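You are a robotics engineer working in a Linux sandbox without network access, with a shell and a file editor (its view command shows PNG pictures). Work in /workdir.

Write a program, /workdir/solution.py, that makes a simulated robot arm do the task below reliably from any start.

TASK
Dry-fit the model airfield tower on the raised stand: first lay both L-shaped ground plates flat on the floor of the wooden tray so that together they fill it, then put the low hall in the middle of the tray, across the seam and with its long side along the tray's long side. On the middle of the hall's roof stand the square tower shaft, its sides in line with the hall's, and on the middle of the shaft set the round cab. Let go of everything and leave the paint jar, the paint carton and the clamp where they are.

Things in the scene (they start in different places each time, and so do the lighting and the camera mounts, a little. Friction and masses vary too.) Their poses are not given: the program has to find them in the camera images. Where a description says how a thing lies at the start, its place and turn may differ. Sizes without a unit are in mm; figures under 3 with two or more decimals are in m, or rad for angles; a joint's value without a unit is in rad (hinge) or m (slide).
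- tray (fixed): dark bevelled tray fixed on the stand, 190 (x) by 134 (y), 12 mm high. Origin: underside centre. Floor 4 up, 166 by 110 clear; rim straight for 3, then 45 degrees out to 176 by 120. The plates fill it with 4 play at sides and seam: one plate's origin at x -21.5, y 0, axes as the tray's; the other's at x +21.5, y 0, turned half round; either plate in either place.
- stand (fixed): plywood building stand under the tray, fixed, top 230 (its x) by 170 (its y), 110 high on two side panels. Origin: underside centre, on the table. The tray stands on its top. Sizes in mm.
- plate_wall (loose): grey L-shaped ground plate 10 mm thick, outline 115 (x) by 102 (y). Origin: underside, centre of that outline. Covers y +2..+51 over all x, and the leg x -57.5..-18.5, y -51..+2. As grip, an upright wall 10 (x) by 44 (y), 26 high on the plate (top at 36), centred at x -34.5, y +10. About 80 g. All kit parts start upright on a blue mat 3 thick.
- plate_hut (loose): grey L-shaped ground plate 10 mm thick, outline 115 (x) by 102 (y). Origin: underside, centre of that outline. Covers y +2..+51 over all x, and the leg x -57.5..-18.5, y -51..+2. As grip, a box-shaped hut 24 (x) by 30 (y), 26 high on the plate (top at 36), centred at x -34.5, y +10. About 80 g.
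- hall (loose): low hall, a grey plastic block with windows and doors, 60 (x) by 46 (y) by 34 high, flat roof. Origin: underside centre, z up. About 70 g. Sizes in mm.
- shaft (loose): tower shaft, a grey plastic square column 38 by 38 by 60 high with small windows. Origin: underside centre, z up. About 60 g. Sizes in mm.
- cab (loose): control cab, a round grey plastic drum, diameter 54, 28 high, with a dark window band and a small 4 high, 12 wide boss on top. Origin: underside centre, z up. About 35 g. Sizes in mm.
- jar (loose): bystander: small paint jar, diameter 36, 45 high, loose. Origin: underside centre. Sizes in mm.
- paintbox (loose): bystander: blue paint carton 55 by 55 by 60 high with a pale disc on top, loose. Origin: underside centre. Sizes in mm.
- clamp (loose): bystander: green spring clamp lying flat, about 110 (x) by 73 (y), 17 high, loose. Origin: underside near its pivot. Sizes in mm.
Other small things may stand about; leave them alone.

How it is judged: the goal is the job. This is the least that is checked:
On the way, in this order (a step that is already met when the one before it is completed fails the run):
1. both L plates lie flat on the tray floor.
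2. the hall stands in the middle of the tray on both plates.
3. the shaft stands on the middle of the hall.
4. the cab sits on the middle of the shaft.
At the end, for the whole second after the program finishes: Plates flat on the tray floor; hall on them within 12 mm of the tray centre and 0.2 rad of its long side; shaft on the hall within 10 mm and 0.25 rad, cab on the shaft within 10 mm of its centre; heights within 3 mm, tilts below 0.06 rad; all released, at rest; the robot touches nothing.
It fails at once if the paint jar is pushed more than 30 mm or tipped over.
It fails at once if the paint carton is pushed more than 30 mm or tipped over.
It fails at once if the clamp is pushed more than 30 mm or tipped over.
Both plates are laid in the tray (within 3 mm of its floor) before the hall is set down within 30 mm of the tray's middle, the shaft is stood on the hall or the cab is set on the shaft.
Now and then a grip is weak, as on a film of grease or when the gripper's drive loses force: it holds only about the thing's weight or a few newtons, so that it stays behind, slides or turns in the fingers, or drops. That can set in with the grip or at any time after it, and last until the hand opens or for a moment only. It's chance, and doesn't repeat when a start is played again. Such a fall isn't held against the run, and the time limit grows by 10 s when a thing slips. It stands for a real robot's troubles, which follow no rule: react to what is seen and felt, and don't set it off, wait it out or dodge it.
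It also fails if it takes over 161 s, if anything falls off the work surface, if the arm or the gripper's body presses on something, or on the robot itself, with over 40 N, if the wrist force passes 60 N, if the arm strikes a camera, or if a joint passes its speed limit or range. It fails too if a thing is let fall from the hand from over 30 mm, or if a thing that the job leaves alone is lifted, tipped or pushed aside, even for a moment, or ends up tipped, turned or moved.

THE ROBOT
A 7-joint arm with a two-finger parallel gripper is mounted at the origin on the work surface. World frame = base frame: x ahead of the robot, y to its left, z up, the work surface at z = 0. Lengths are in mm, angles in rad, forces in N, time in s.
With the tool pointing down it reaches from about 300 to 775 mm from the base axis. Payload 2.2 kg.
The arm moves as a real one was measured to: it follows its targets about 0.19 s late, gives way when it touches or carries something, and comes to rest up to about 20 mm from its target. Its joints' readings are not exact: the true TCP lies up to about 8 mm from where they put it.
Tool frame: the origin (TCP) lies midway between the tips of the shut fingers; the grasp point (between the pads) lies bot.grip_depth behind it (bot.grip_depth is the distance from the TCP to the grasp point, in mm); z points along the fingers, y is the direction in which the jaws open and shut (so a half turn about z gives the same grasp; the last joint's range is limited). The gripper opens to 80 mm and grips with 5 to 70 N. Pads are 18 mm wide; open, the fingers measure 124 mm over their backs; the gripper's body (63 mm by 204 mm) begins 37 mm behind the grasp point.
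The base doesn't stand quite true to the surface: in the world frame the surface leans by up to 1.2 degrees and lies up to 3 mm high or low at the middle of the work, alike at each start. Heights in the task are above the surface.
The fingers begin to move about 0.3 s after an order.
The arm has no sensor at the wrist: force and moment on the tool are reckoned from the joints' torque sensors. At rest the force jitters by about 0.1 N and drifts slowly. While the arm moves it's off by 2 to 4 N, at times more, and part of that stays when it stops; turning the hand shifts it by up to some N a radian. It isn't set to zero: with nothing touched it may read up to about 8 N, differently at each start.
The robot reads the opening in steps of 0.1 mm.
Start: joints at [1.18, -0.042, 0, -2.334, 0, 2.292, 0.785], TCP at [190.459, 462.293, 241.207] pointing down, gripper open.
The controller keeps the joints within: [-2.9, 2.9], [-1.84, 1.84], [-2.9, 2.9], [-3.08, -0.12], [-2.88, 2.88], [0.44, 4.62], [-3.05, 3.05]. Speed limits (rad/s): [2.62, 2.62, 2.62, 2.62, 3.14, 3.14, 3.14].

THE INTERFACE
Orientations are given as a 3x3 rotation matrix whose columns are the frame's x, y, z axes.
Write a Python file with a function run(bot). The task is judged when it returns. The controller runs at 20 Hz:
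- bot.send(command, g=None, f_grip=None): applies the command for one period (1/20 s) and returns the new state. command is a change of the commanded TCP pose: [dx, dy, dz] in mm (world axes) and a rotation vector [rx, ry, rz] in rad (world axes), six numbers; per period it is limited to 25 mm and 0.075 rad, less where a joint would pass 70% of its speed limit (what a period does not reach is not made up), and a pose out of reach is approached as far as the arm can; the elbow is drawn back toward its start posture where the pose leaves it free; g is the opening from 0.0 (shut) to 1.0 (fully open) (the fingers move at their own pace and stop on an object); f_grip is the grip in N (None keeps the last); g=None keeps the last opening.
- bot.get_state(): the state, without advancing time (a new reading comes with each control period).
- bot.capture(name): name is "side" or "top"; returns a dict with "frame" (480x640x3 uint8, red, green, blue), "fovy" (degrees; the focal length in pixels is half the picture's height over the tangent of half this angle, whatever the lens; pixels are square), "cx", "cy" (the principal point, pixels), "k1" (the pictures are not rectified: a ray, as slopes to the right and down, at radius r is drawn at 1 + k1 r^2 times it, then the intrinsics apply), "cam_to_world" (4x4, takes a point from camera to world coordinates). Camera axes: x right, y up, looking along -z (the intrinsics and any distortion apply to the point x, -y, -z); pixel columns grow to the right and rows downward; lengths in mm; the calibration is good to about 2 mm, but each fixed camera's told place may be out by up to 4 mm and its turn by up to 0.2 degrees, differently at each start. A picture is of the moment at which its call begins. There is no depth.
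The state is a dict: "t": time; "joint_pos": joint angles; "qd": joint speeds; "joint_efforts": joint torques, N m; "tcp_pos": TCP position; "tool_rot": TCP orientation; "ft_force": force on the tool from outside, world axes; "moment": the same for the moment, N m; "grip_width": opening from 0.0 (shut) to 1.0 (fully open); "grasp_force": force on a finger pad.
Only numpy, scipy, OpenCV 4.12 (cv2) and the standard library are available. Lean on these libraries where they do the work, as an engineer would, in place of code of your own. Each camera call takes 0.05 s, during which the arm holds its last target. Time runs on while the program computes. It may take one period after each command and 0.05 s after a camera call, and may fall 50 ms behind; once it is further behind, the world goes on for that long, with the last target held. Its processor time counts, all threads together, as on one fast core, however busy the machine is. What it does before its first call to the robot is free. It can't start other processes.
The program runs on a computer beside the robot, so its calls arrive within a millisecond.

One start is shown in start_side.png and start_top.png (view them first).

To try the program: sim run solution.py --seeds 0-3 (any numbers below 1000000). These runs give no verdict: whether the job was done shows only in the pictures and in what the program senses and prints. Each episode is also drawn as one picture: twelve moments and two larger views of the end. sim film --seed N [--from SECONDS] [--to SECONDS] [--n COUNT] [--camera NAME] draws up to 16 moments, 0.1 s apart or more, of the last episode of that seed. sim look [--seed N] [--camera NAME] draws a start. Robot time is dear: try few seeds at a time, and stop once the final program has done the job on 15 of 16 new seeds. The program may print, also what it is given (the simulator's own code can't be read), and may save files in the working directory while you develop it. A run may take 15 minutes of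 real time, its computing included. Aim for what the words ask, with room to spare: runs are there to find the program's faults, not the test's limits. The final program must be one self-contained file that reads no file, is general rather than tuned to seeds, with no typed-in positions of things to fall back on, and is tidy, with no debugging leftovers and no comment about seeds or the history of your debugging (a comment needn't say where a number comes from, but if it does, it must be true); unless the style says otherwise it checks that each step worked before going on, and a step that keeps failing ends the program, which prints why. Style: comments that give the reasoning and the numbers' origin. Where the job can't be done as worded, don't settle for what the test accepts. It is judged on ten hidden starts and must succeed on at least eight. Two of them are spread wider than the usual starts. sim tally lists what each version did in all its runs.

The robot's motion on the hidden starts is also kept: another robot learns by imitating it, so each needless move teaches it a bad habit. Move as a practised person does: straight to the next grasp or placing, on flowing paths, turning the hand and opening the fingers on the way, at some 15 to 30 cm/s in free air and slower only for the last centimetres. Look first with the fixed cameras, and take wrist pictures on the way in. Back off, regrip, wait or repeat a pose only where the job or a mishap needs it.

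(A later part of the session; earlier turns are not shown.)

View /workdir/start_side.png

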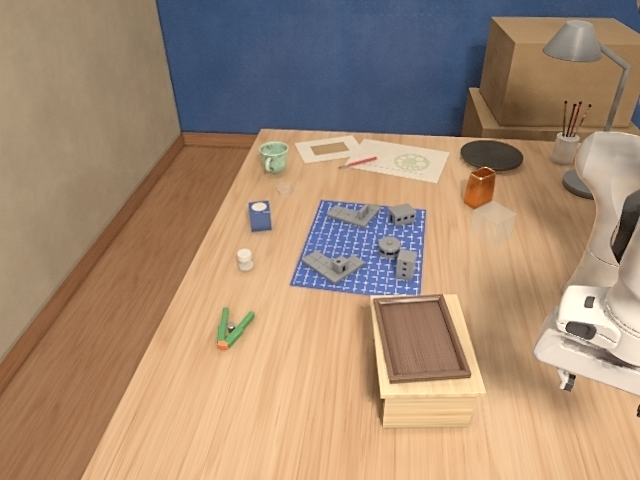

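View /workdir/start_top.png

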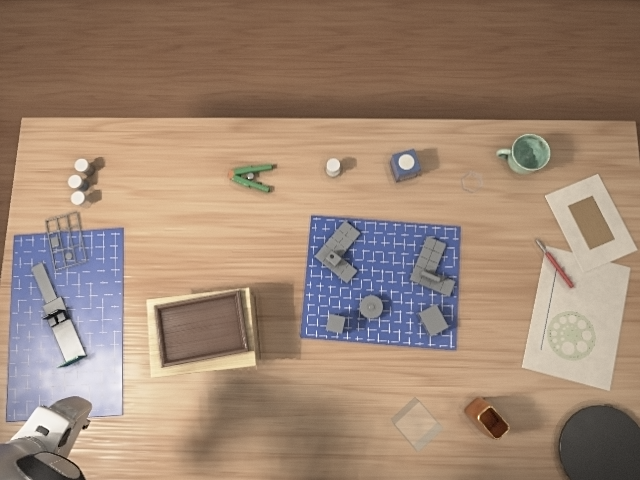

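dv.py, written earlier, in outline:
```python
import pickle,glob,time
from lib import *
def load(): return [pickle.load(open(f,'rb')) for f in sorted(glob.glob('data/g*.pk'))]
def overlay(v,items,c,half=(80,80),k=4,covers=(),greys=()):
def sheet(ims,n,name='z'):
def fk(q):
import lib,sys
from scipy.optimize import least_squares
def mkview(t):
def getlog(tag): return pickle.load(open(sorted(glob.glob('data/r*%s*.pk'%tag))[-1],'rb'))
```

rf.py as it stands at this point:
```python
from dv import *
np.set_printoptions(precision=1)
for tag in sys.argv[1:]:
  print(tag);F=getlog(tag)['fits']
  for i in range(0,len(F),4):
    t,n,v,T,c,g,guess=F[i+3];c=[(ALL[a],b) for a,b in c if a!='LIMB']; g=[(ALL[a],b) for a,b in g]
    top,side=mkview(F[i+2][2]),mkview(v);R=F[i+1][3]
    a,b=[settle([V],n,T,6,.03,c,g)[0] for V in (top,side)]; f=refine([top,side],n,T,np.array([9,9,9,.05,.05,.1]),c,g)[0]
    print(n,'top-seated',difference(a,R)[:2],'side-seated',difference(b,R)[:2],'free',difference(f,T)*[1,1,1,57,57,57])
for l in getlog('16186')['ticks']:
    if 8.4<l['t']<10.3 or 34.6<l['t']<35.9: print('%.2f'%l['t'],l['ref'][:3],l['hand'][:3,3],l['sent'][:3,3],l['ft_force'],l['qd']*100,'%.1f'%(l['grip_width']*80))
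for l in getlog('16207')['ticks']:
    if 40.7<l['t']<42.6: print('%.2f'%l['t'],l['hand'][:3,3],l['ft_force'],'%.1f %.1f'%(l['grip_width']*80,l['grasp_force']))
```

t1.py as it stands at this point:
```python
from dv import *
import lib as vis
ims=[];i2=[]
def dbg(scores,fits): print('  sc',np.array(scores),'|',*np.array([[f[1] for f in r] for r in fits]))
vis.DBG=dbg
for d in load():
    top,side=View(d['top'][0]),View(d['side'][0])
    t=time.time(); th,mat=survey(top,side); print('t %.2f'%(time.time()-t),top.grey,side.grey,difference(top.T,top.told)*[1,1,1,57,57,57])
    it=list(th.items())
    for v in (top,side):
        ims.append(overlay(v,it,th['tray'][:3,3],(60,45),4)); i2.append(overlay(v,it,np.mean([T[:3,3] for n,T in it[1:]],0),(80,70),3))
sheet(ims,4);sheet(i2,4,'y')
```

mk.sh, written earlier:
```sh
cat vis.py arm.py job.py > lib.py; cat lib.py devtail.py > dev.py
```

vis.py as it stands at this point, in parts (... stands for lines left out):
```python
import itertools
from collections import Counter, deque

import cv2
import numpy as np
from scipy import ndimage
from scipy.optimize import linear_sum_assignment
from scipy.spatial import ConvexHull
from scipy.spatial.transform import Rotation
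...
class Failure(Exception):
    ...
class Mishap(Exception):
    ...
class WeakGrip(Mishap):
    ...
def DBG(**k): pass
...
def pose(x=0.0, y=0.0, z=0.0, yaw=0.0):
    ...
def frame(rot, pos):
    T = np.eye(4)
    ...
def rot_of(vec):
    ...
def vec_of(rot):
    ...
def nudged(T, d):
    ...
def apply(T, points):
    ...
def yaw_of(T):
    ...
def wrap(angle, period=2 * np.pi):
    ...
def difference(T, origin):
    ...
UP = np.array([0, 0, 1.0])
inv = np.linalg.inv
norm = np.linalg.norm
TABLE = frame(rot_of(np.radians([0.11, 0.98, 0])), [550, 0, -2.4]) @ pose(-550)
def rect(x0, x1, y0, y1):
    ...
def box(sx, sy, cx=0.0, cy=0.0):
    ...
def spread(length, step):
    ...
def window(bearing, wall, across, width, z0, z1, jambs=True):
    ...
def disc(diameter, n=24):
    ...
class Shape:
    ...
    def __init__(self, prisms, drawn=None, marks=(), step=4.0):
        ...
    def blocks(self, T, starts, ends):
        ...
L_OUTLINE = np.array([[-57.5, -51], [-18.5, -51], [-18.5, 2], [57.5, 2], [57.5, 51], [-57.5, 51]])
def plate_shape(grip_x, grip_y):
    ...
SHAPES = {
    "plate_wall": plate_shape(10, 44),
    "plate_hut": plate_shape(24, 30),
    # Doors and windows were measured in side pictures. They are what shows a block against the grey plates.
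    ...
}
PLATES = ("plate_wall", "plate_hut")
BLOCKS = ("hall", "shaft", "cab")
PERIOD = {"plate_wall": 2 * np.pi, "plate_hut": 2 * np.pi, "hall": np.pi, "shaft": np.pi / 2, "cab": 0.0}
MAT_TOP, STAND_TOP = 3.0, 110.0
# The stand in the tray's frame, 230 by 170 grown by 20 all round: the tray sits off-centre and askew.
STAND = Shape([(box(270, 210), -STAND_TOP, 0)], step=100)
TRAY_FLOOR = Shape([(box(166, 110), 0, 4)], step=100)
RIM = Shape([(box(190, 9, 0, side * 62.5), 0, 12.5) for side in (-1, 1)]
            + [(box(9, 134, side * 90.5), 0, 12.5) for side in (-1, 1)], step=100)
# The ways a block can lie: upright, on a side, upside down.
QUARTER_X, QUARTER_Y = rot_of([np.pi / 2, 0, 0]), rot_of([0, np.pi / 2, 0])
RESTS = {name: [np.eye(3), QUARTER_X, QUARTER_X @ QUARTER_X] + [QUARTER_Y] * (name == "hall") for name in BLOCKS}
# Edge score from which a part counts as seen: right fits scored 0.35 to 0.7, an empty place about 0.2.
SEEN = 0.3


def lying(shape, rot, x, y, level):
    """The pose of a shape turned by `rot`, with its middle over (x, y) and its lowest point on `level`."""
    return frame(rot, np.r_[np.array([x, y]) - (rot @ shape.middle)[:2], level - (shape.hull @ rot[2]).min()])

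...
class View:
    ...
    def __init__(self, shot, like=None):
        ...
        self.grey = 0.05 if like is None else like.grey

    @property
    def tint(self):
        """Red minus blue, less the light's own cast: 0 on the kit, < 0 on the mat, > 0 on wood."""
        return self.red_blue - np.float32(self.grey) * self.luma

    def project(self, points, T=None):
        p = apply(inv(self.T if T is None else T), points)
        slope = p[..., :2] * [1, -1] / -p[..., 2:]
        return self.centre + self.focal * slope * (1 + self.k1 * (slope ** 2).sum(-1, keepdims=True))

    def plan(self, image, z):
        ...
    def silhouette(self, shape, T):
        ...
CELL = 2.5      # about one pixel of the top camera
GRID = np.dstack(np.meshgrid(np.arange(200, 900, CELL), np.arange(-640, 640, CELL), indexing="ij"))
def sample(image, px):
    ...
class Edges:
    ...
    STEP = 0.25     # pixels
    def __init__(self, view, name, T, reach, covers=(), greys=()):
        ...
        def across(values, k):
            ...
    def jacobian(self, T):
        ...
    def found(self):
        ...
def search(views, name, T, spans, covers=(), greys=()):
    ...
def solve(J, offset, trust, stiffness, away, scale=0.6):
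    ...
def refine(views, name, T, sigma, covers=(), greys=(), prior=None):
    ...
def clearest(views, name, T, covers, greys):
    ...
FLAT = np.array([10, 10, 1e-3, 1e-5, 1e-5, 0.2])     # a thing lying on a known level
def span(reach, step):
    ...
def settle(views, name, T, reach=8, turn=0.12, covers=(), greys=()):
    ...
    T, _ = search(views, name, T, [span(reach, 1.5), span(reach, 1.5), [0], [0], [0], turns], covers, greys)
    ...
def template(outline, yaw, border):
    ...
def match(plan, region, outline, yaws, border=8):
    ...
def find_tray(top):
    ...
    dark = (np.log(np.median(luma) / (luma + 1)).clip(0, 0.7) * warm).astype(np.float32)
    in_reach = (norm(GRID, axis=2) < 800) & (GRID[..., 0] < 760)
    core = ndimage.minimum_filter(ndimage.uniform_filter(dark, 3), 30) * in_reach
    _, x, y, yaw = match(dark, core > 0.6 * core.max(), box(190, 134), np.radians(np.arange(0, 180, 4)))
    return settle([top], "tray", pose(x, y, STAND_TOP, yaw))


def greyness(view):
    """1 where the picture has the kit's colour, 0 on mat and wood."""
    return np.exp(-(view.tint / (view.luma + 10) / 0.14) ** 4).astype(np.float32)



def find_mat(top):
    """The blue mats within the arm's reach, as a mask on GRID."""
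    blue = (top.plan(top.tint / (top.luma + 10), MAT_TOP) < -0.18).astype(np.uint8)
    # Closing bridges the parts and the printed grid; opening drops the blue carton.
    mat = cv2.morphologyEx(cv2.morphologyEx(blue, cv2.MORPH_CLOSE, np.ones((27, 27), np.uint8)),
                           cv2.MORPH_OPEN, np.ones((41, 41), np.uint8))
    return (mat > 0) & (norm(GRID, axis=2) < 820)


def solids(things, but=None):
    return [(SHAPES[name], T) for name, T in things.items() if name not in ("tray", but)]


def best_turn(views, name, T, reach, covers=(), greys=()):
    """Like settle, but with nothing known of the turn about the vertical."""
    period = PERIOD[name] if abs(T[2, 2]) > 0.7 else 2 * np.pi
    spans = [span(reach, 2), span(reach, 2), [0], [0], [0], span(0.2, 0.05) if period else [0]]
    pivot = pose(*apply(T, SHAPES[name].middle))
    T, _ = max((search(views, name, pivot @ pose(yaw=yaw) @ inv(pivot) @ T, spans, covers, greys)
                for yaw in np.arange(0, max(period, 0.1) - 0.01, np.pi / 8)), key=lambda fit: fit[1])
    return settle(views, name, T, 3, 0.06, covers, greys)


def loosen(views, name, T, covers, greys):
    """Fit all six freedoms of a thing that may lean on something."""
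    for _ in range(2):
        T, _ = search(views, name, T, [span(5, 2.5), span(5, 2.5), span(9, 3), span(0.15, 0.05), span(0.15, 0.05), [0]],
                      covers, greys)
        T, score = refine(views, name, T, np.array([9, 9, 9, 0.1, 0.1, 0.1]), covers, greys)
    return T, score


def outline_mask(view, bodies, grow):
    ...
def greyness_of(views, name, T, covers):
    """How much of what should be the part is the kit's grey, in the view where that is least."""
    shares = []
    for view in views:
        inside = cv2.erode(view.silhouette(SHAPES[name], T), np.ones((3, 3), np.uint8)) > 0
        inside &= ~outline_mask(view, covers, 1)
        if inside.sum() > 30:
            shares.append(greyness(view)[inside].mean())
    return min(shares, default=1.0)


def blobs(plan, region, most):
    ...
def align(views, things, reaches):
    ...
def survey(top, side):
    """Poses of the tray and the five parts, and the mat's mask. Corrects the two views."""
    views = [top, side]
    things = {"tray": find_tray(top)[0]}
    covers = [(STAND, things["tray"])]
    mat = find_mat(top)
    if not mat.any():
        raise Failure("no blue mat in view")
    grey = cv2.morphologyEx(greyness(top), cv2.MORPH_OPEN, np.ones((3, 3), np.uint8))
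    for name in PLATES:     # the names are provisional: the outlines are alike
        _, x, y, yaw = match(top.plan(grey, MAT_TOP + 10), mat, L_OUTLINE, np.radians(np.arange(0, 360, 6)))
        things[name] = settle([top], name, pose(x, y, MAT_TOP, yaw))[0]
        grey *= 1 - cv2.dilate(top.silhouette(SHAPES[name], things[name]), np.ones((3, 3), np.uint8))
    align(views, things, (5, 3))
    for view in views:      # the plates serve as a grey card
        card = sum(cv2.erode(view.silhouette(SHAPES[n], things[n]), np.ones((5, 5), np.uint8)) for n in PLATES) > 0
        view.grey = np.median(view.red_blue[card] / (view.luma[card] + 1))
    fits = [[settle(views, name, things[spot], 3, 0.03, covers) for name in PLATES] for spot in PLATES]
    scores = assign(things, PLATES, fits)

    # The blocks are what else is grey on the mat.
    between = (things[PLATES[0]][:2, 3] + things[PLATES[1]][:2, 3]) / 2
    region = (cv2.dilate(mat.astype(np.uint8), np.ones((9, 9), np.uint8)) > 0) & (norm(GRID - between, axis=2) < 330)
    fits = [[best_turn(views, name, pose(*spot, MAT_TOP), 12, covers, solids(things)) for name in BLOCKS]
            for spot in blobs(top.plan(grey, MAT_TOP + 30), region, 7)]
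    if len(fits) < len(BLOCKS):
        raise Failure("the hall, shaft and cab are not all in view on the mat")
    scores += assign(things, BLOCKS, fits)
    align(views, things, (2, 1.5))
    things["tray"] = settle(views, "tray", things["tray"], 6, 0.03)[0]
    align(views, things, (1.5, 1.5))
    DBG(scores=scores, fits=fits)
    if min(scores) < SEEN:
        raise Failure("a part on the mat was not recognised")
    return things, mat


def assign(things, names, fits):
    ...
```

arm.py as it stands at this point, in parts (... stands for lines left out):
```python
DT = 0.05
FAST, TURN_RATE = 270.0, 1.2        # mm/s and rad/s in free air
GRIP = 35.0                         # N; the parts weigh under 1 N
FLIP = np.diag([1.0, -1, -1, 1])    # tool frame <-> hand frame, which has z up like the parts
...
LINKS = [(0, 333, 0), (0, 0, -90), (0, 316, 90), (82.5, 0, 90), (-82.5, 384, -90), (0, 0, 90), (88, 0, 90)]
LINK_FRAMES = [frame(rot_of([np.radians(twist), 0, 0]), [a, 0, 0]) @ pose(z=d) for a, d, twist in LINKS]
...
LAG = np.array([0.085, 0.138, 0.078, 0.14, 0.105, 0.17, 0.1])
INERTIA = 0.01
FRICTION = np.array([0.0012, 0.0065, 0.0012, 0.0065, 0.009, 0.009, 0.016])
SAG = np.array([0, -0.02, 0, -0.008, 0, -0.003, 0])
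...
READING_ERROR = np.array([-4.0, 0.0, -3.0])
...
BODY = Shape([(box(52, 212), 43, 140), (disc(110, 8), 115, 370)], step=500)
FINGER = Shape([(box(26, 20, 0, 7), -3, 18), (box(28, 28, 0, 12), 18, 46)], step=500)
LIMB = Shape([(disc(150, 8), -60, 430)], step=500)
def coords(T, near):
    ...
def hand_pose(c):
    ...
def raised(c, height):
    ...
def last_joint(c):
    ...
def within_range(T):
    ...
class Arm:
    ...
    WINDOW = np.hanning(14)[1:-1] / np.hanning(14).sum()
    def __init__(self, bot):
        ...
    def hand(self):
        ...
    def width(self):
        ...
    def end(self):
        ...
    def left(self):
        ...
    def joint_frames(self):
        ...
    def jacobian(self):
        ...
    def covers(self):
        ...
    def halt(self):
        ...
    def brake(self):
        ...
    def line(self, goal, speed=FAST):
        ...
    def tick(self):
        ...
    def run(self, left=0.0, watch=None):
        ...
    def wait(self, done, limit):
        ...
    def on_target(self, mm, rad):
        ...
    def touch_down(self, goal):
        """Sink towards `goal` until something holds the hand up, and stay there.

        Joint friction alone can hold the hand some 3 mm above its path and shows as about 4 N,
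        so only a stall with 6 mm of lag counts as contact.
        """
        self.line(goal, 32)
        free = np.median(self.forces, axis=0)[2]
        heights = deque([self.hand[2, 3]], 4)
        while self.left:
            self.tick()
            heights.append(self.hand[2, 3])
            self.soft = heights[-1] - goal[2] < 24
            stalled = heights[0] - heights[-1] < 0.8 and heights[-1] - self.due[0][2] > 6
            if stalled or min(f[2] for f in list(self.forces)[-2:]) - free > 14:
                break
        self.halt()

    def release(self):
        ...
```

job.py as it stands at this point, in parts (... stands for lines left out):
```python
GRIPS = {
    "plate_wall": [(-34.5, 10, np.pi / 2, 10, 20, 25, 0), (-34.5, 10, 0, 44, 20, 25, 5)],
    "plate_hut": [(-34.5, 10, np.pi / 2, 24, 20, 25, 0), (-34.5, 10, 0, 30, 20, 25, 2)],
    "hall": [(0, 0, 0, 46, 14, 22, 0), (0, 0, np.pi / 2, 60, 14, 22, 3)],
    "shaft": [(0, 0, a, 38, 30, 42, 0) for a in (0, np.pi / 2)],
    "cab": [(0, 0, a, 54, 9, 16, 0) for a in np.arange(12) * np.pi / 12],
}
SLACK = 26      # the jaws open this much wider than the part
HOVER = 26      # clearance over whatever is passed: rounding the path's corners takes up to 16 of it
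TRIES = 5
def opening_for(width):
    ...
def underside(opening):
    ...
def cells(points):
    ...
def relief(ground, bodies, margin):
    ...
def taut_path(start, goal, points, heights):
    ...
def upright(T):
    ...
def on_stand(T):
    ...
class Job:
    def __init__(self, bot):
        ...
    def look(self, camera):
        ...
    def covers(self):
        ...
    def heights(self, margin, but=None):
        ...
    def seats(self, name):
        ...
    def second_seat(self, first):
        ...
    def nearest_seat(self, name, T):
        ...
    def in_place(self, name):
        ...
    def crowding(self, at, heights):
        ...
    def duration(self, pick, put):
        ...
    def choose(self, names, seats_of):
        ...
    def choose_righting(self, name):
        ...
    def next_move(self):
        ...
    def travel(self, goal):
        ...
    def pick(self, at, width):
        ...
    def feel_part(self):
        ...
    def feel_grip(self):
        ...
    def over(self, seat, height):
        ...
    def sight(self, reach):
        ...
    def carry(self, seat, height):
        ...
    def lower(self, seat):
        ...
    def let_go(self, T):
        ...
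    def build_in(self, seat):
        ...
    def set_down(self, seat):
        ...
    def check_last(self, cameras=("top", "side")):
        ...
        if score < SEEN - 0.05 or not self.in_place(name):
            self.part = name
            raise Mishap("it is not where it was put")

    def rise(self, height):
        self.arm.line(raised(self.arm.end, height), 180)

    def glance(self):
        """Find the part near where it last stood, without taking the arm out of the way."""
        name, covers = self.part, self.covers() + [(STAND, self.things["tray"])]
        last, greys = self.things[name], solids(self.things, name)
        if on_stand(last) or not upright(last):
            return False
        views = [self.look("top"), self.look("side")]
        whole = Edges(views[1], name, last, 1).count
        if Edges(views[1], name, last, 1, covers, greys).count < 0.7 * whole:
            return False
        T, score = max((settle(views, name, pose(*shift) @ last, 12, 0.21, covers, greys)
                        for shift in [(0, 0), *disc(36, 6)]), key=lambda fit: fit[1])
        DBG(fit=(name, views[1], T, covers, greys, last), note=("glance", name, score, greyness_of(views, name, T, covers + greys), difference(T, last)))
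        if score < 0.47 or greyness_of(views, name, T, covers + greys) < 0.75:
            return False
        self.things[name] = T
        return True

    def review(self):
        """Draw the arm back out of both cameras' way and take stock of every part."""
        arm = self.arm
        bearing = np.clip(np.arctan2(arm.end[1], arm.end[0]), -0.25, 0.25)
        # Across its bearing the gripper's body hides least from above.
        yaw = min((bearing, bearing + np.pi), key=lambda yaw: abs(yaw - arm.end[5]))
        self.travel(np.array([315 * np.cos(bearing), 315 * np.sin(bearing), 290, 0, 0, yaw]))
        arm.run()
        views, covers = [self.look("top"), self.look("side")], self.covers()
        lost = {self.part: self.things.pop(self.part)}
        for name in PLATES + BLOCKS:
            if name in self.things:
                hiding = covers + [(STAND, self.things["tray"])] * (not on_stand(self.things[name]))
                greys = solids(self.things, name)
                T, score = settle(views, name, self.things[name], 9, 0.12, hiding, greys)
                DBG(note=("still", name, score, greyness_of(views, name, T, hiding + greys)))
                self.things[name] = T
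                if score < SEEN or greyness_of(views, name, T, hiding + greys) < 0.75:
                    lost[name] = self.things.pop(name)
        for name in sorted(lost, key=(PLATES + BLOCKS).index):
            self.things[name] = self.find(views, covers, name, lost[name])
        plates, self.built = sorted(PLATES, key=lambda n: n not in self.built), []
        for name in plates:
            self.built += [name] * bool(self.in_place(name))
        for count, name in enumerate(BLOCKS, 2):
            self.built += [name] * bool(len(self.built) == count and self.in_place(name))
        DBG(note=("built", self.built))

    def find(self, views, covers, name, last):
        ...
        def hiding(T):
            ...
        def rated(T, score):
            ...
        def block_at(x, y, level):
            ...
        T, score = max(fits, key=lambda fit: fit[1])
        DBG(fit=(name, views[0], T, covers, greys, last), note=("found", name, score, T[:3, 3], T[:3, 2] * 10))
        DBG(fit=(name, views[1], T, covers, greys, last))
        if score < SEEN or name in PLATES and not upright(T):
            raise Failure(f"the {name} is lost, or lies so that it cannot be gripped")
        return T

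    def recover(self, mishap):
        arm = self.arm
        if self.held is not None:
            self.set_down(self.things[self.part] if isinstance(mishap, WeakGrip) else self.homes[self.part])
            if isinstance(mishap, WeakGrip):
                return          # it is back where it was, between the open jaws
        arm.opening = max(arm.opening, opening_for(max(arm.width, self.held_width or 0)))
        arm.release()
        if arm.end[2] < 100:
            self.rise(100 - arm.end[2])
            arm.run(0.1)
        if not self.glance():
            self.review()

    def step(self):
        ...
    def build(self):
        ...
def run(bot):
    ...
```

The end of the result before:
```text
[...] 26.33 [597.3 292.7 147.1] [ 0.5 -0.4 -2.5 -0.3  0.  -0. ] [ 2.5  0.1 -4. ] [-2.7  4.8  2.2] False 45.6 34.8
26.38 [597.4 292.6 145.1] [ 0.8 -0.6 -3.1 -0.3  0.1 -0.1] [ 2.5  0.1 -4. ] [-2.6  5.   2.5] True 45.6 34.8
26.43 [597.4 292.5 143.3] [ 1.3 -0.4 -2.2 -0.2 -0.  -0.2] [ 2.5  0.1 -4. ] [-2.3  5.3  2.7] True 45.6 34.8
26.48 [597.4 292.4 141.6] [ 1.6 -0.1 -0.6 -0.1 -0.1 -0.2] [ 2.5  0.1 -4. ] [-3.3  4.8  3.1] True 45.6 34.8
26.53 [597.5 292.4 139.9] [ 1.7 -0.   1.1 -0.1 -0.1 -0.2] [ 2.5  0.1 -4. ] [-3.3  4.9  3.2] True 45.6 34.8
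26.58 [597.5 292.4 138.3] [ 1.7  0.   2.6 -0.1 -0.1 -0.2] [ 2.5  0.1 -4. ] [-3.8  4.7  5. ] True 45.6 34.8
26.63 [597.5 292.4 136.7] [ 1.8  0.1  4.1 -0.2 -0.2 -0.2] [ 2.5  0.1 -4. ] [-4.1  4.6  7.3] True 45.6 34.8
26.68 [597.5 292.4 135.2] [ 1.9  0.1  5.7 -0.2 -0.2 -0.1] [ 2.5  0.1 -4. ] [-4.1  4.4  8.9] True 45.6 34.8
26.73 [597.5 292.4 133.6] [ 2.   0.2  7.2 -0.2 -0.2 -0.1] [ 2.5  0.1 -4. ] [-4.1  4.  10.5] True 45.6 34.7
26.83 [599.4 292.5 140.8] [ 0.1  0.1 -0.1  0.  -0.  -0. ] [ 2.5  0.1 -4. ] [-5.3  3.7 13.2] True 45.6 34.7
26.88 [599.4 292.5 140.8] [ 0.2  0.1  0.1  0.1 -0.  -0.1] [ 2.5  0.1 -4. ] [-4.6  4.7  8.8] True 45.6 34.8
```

```bash
cd /workdir; cat > rf.py <<'E'
from dv import *
np.set_printoptions(precision=1)
R={}
for fn in sorted(glob.glob('data/r*.pk'))[1:]:
  L=pickle.load(open(fn,'rb'));seen=set()
  for t,n,v,T,c,g,guess in L['fits']:
    if n in seen or guess[2,3]<120: continue
    seen.add(n);c=[(ALL[a],b) for a,b in c]; g=[(ALL[a],b) for a,b in g]
    f,s=refine([mkview(v)],n,T,np.array([9,9,.1,.05,.05,.05]),c,g)
    f,s=refine([mkview(v)],n,f,np.array([9,9,.1,.05,.05,.05]),c,g,T)
    if s>.38: R.setdefault(n,[]).append(np.r_[guess[:2,3],difference(T,guess)[:2],difference(f,guess)[3:]*57])
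for n in R: print(n);print(np.array(R[n]));print(np.mean(R[n],0))
E
python3 rf.py
```

```text
plate_wall
[[ 661.8  198.     0.7   -2.8   -0.5   -0.2    0.5]
 [ 633.4 -263.4    4.4   -2.5    0.3    0.4    0.3]
 [ 639.5 -299.3    3.5    1.6    0.8    0.1   -0.7]
 [ 485.5  262.5    0.2   -1.6   -0.9   -0.5    0.4]
 [ 548.8 -220.7    4.9   -5.2    0.3    0.3    1.6]
 [ 588.4  259.    -2.1   -1.     0.2    0.2   -0.5]
 [ 583.6 -252.7    1.5   -2.9    1.8   -0.1   -0.8]]
[591.6 -45.2   1.9  -2.    0.3   0.    0.1]
plate_hut
[[ 651.4  157.3    2.9   -3.8    0.5    0.8   -0.5]
 [ 619.4 -306.     0.6   -5.3    1.2    1.2   -0.6]
 [ 646.1 -260.2   -2.     1.6    1.2    1.2    0.4]
 [ 469.3  226.1    0.9   -2.8   -0.1    0.4   -0.5]
 [ 532.9 -268.9    2.7   -4.8    0.4   -1.    -0.4]
 [ 599.6  311.3   -1.6   -0.7   -0.6    1.5   -0.7]
 [ 589.5 -299.3    4.7   -1.9    0.9   -0.6    0.6]]
[586.9 -62.8   1.2  -2.5   0.5   0.5  -0.2]
hall
[[ 656.   181.4   -1.    -1.4    0.6   -0.3    0.7]
 [ 626.4 -285.4    1.4    0.6   -0.1    0.1    0.7]
 [ 643.6 -279.2   -0.3    6.6    1.4    0.7    0. ]
 [ 477.6  247.     3.3   -5.5    0.2   -0.6   -0. ]
 [ 536.7 -249.8    0.4   -0.2    1.3   -0.3    0.3]
 [ 593.3  291.4   -0.7    1.8   -1.    -0.6   -0.1]]
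[588.9 -15.8   0.5   0.3   0.4  -0.2   0.3]
shaft
[[ 657.9  176.3   -0.4    1.4   -0.4    0.5    0.8]
 [ 627.6 -278.1    0.1   -0.2    0.5   -0.1   -0.5]
 [ 644.7 -277.1   -0.6    3.3    0.4    0.2    0.2]
 [ 482.6  244.3    3.3   -3.4   -1.     1.2    0.2]
 [ 539.4 -236.3   -0.9   -2.4    0.5    0.4   -0.1]
 [ 593.1  281.9   -0.3    2.8   -0.4   -0.6   -0.6]]
[590.9 -14.8   0.2   0.3  -0.1   0.3   0. ]
cab
[[ 660.6  174.2   -1.9    0.7   -0.6   -0.2   -0. ]
 [ 630.3 -279.9    0.5    2.     1.9    0.4    0. ]
 [ 646.9 -274.8   -0.6    6.8    2.2    0.1    0. ]
 [ 539.9 -239.3   -0.9    1.9    2.5   -0.1    0. ]
 [ 594.4  281.3   -1.1    0.3   -1.    -0.3   -0. ]]
[614.4 -67.7  -0.8   2.3   1.   -0.    0. ]
```

```bash
cd /workdir; python3 - <<'E'
s=open('vis.py').read()
a=s.index("def best_turn");b=s.index("def loosen")
s=s[:a]+'''def sweep(views, name, T, reach, covers=(), greys=(), keep=3):
    """Like settle, but over any turn about the vertical and a wide `reach`. The shape's edge points
    are slid over each view's edge maps; the best few places are then fitted properly."""
    middle = apply(T, SHAPES[name].middle)
    shifts = np.array(list(itertools.product(span(reach, 3), span(reach, 3), [0])))
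    moves = [np.round(view.project(middle + shifts) - view.project(middle)).astype(np.int32) for view in views]
    period = PERIOD[name] if abs(T[2, 2]) > 0.7 else 2 * np.pi
    tries = []
    for yaw in np.arange(0, period + 1e-3, 8 / SHAPES[name].radius):      # the far corners move 8 a step
        turned = pose(*middle, yaw) @ pose(*-middle) @ T
        total = np.zeros(len(shifts))
        for view, move in zip(views, moves):
            e = Edges(view, name, turned, 0)
            bins, rows, columns = view.edge_maps.shape
            way = np.round(np.arctan2(*e.normal.T[::-1]) / np.pi * bins).astype(np.int32) % bins
            index = (way * rows * columns + np.round(e.px).astype(np.int32) @ [1, columns])[::2]
            total += view.edge_maps.take((move @ [1, columns])[:, None] + index, mode="clip") @ e.weight[::2] / e.weight.sum()
        tries.append((total.max(), pose(*shifts[total.argmax()]) @ turned))
    tries.sort(key=lambda fit: -fit[0])
    return max((settle(views, name, T, 6, 0.15, covers, greys) for _, T in tries[:keep]), key=lambda fit: fit[1])


'''+s[b:]
s=s.replace("best_turn(views, name, pose(*spot, MAT_TOP), 12,","sweep(views, name, pose(*spot, MAT_TOP), 15,")
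s=s.replace("import itertools\n","import functools\nimport itertools\n")
a=s.index("def greyness(view)");b=s.index("def find_mat")
s=s[:a]+s[b:]
s=s.replace('''    def project(self''','''    @property
    def greyness(self):
        """1 where the picture has the kit's colour, 0 on mat and wood."""
        return np.exp(-np.square(np.square(self.tint / (self.luma + 10) / 0.14)))

    @functools.cached_property
    def edge_maps(self):
        """For eight directions, how much an edge in brightness or greyness runs within a pixel of each pixel."""
        slopes = [[cv2.Sobel(image, cv2.CV_32F, *d, scale=1 / 8) for d in ((1, 0), (0, 1))]
                  for image in (np.log(self.luma + 10), cv2.GaussianBlur(self.greyness, (0, 0), 1))]
        maps = []
        for angle in np.arange(8) * np.pi / 8:
            steep = [np.abs(cv2.addWeighted(x, np.cos(angle), y, np.sin(angle), 0)) for x, y in slopes]
            maps.append(cv2.blur(cv2.dilate(sum(g / (g + 0.1) for g in steep), np.ones((2, 2), np.uint8), anchor=(0, 0)), (2, 2)))
        return np.array(maps)

    def project(self''')
s=s.replace("greyness(top)","top.greyness").replace("greyness(view)[inside]","view.greyness[inside]")
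s=s.replace("inside = cv2.erode(view.silhouette(SHAPES[name], T), np.ones((3, 3), np.uint8)) > 0","inside = cv2.erode(view.silhouette(SHAPES[name], T), np.ones((5, 5), np.uint8)) > 0")
open('vis.py','w').write(s)
s=open('arm.py').read()
s=s.replace("heights[0] - heights[-1] < 0.8","heights[0] - heights[-1] < 1.5")
open('arm.py','w').write(s)
s=open('job.py').read()
s=s.replace("TRIES = 5","TRIES = 6")
a=s.index("    def glance(");b=s.index("    def review(")
s=s[:a]+'''    def glance(self):
        """Find a part that stayed behind on the mat, without taking the arm out of the way."""
        name, covers = self.part, self.covers() + [(STAND, self.things["tray"])]
        last, greys = self.things[name], solids(self.things, name)
        if on_stand(last) or not upright(last) or norm(self.arm.end[:2] - last[:2, 3]) > 190:
            return False
        side = self.look("side")
        middle = (apply(last, SHAPES[name].middle)[:2] + self.arm.end[:2]) / 2
        T, score = sweep([side], name, lying(SHAPES[name], np.eye(3), *middle, last[2, 3]), 100, covers, greys)
        clear = Edges(side, name, T, 0, covers, greys).count > 0.8 * Edges(side, name, T, 0).count
        DBG(fit=(name, side, T, covers, greys, last), note=("glance", name, score, clear, greyness_of([side], name, T, covers + greys), difference(T, last)))
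        if not clear or score < 0.47 or greyness_of([side], name, T, covers + greys) < 0.6:
            return False
        self.things[name] = T
        return True

'''+s[b:]
s=s.replace("""                T, score = settle(views, name, self.things[name], 9, 0.12, hiding, greys)
""","""                T, _ = settle(views, name, self.things[name], 9, 0.12, hiding, greys)
                score = clearest(views, name, T, hiding, greys)
""").replace("hiding + greys) < 0.75","hiding + greys) < 0.55")
s=s.replace("""        views, covers = [self.look("top"), self.look("side")], self.covers()
        lost""","""        self.take_stock([self.look("top"), self.look("side")], self.covers())

    def take_stock(self, views, covers):
        DBG(stock=(self, views, covers))
        lost""")
a=s.index("    def find(");b=s.index("    def recover(")
s=s[:a]+'''    def find(self, views, covers, name):
        """Search for a part that may have fallen: wherever something grey has appeared on the table,
        and all over the stand, where grey on grey shows only by its edges."""
        top, shape, tray, greys = views[0], SHAPES[name], self.things["tray"], solids(self.things)
        before = self.first["top"].greyness * ~outline_mask(top, solids(self.homes), 3)
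        fresh = top.greyness * ~outline_mask(top, greys + covers, 1) * (1 - cv2.dilate(before, np.ones((3, 3))))
        fresh = cv2.morphologyEx(fresh, cv2.MORPH_OPEN, np.ones((3, 3), np.uint8))
        table = (norm(GRID, axis=2) < 820) & (relief(0 * self.ground, [(SHAPES["tray"], tray)], 0) == 0)
        # Places to search: x, y, level, reach.
        places = [(x, y, MAT_TOP * self.mat[cells(np.array([x, y]))], 60 if name in PLATES else 18)
                  for x, y in blobs(top.plan(fresh, 25), table, 3)]
        places += [(*tray[:2, 3], STAND_TOP + z, 105) for z in (4, 14)]
        places += [(*T[:2, 3], apply(T, below.hull)[:, 2].max(), 21) for below, T in greys
                   if name in BLOCKS and T[2, 3] > STAND_TOP + 10]

        def hiding(T):
            return covers + [(STAND, tray)] * (not on_stand(T))

        def rated(T, score):
            """A part must be grey, and most often it lands the way it was held."""
            grey = min(1, greyness_of(views, name, T, hiding(T) + greys) / 0.65)
            return T, score * grey ** 2 - 0.03 * (not upright(T))

        fits = []
        for x, y, level, reach in places:
            if level > MAT_TOP and max((score for _, score in fits), default=0) > 0.5:
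                break
            fits += [rated(*sweep(views, name, lying(shape, rest, x, y, level), reach, hiding(pose(z=level)), greys))
                     for rest in RESTS[name]]
        DBG(note=("fits", [(round(float(s), 2), int(apply(T, shape.hull)[:, 2].min() + .5), int(round(T[2, 2]))) for T, s in sorted(fits, key=lambda f: -f[1])[:6]]))
        # An upright part may lean on the rim or on another part; such a fit has to be clearly better.
        T, score = max((fit for fit in fits if upright(fit[0])), key=lambda fit: fit[1])
        leaning, better = rated(*loosen(views, name, T, hiding(T), greys))
        DBG(note=("loose", score, better, np.abs(apply(leaning, shape.hull) - apply(T, shape.hull))[:, 2].max()))
        if np.abs(apply(leaning, shape.hull) - apply(T, shape.hull))[:, 2].max() > 4.5:
            fits.append((leaning, better - 0.03))
        T, score = max(fits, key=lambda fit: fit[1])
        DBG(fit=(name, views[0], T, covers, greys, T), note=("found", name, score, T[:3, 3], T[:3, 2] * 10))
        DBG(fit=(name, views[1], T, covers, greys, T))
        if score < SEEN:
            raise Failure(f"the {name} is lost, or lies so that it cannot be recognised")
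        return T

'''+s[b:]
s=s.replace("lost = {self.part: self.things.pop(self.part)}","lost = [self.part]\n        del self.things[self.part]").replace("lost[name] = self.things.pop(name)","lost.append(name)\n                    del self.things[name]").replace("name, lost[name])","name)")
open('job.py','w').write(s)
s=open('vis.py').read()
s=s.replace("""for name in BLOCKS}
# Edge""","""for name in BLOCKS}
RESTS.update({name: [np.eye(3)] for name in PLATES})    # an overturned plate offers no grip
# Edge""").replace("TRAY_FLOOR = Shape([(box(166, 110), 0, 4)], step=100)\n","")
open('vis.py','w').write(s)
E
sh mk.sh; python3 t1.py | cut -c1-110; cat > off.py <<'E'
from dv import *
np.set_printoptions(precision=1)
ims=[]
def dbg(note=None,fit=None,**k):
    if note: print('   ',*['%.2f'%x if isinstance(x,(float,np.floating)) else x for x in note])
    if fit: n,v,T,c,g,_=fit; ims.append(overlay(v,[(n,T)],apply(T,[0,0,15]),(40,34),5,c,g))
L=getlog(sys.argv[1])
class B:
    grip_depth=8.8
    def capture(s,n): return L['shots'][n=='side']
    def get_state(s): return L['ticks'][0]
J=Job(B());lib.DBG=dbg
for arg in sys.argv[2:]:
    t,part,*mode=arg.split(':');V=[v for v in L['views'] if abs(v[0]-float(t))<.06]
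    J.things=dict(V[0][7]);J.arm.state=V[0][8];J.arm.halt();J.part=part;t0=time.time();print(arg)
    vs=[mkview(v[1:7]) for v in V]
    if mode: J.look=lambda n:vs[-1]; print(J.glance())
    else: J.take_stock(vs,J.covers())
    print('time %.1f'%(time.time()-t0))
sheet(ims,5)
E
python3 off.py 17284 7.2:plate_wall:g 35.8:plate_hut:g 9.4:plate_wall 38.0:plate_hut 68.2:hall 68.2:shaft 68.2:cab 68.2:plate_hut 38.0:plate_wall
```

View /workdir/pics/z.png

```text
  sc [0.57 0.61 0.71 0.59 0.65] | [0.42 0.42 0.71] [0.59 0.29 0.43] [0.42 0.65 0.44]
t 2.24 0.035003465 0.095047355 [-1.39 -2.21 -0.52 -0.12  0.07  0.02]
  sc [0.61 0.65 0.67 0.66 0.58] | [0.42 0.32 0.67] [0.66 0.29 0.4 ] [0.38 0.58 0.32]
t 1.64 0.025911769 0.090751305 [ 0.58 -3.37 -0.18 -0.17 -0.04 -0.02]
  sc [0.59 0.58 0.7  0.71 0.53] | [0.43 0.41 0.7 ] [0.71 0.36 0.45] [0.36 0.53 0.36]
t 2.38 0.033296984 0.1279992 [-0.06 -0.28 -2.94 -0.05 -0.01  0.05]
  sc [0.63 0.63 0.63 0.73 0.65] | [0.4  0.33 0.63] [0.73 0.28 0.47] [0.36 0.65 0.43]
t 1.86 0.049143154 0.10591326 [-0.32 -0.45 -1.17  0.02  0.05  0.02]
  sc [0.62 0.64 0.74 0.68 0.66] | [0.45 0.35 0.74] [0.68 0.27 0.42] [0.36 0.66 0.34]
t 1.77 0.021663154 0.09178803 [ 0.16 -2.09  0.07 -0.08  0.02  0.07]
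  sc [0.6  0.61 0.69 0.66 0.54] | [0.42 0.4  0.69] [0.66 0.32 0.45] [0.37 0.54 0.39]
t 2.13 0.035754383 0.104248114 [ 0.64 -1.05  1.08 -0.08 -0.02  0.1 ]
  sc [0.62 0.57 0.63 0.63 0.61] | [0.34 0.33 0.63] [0.63 0.35 0.43] [0.34 0.61 0.37]
t 2.19 0.040106203 0.124320254 [ 0.52  0.16 -1.51  0.01 -0.   -0.06]
  sc [0.65 0.64 0.74 0.72 0.66] | [0.45 0.42 0.74] [0.72 0.34 0.47] [0.36 0.66 0.33]
t 1.79 0.024635091 0.074867114 [ 0.82 -0.97  0.25 -0.01 -0.03  0.02]
  sc [0.61 0.62 0.69 0.62 0.59] | [0.42 0.36 0.69] [0.62 0.23 0.36] [0.35 0.59 0.29]
t 1.69 0.056977183 0.12493233 [-1.33 -1.59 -1.99 -0.02  0.08  0.16]
  sc [0.56 0.58 0.55 0.65 0.57] | [0.34 0.32 0.55] [0.65 0.39 0.42] [0.36 0.57 0.36]
t 2.12 0.0342006 0.122041345 [-0.63 -1.67 -2.21 -0.1   0.06  0.01]
  sc [0.58 0.61 0.66 0.69 0.52] | [0.38 0.4  0.66] [0.69 0.31 0.47] [0.34 0.52 0.35]
t 2.30 0.023106784 0.089755185 [ 2.24 -1.62 -2.39 -0.07 -0.07 -0.05]
  sc [0.52 0.56 0.65 0.63 0.47] | [0.38 0.35 0.65] [0.63 0.31 0.39] [0.37 0.47 0.38]
t 2.41 0.02667046 0.09614953 [-0.25  0.36 -1.07 -0.01  0.04  0.05]
7.2:plate_wall:g
    glance plate_wall 0.50 False 0.98 [  5.8 -42.   -0.    0.    0.    0. ]
False
time 0.4
35.8:plate_hut:g
False
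time 0.0
9.4:plate_wall
    still plate_hut 0.70 0.99
    still hall 0.83 0.81
    still shaft 0.68 0.82
    still cab 0.81 0.82
    fits [(0.62, 3, 1), (0.62, 3, 1), (0.62, 3, 1)]
    loose 0.62 0.62 1.24
    found plate_wall 0.62 [652.   71.7   3. ] [-0. -0. 10.]
    built []
time 2.0
38.0:plate_hut
    still plate_wall 0.68 0.97
    still hall 0.82 0.84
    still shaft 0.68 0.82
    still cab 0.86 0.85
    fits [(0.68, 3, 1), (0.68, 3, 1), (0.68, 3, 1)]
    loose 0.68 0.68 1.28
    found plate_hut 0.68 [604.2 218.5   3. ] [-0.  0. 10.]
    built ['plate_wall']
time 2.1
68.2:hall
    still plate_wall 0.52 0.95
    still plate_hut 0.52 0.97
    still shaft 0.68 0.82
    still cab 0.85 0.81
    fits [(0.35, 114, 1), (0.32, 124, 1), (0.31, 114, 0), (0.31, 114, -1), (0.29, 124, -1), (0.27, 124, 0)]
    loose 0.35 0.39 12.85
    found hall 0.36 [ 571.9 -302.8  106.4] [-1.9 -0.1  9.8]
    built ['plate_wall', 'plate_hut']
time 3.1
68.2:shaft
    still plate_wall 0.52 0.95
    still plate_hut 0.52 0.97
    still hall 0.18 0.00
    still cab 0.85 0.81
    fits [(0.35, 114, 1), (0.33, 3, 0), (0.32, 124, 1), (0.31, 114, 0), (0.31, 114, -1), (0.29, 124, -1)]
    loose 0.35 0.39 12.85
    found hall 0.36 [ 571.9 -302.8  106.4] [-1.9 -0.1  9.8]
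    fits [(0.66, 3, 1), (0.52, 3, -1), (0.27, 3, 0), (0.0, 0, 1), (-0.03, 0, 0), (-0.03, 0, -1)]
    loose 0.66 0.66 1.00
    found shaft 0.66 [439.3 294.7   3. ] [-0.  0. 10.]
    built ['plate_wall', 'plate_hut']
time 4.4
68.2:cab
    still plate_wall 0.52 0.95
    still plate_hut 0.52 0.97
    still hall 0.18 0.00
    still shaft 0.68 0.82
    fits [(0.43, 3, 1), (0.37, 3, 0), (0.35, 114, 1), (0.35, 3, -1), (0.32, 124, 1), (0.31, 114, 0)]
    loose 0.43 0.43 5.61
    found hall 0.43 [522.7  48.6   3. ] [ 0. -0. 10.]
    fits [(0.3, 124, 1), (0.29, 114, 0), (0.28, 124, 0), (0.28, 114, -1), (0.27, 124, -1), (0.25, 114, 1)]
    loose 0.30 0.29 9.43
    found cab 0.30 [ 555.2 -224.1  124. ] [-0.  0. 10.]
Traceback (most recent call last):
  File "/workdir/off.py", line 18, in <module>
    else: J.take_stock(vs,J.covers())
          ~~~~~~~~~~~~^^^^^^^^^^^^^^^
  File "/workdir/lib.py", line 1178, in take_stock
    self.things[name] = self.find(views, covers, name)
                        ~~~~~~~~~^^^^^^^^^^^^^^^^^^^^^
  File "/workdir/lib.py", line 1226, in find
    raise Failure(f"the {name} is lost, or lies so that it cannot be recognised")
lib.Failure: the cab is lost, or lies so that it cannot be recognised
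```

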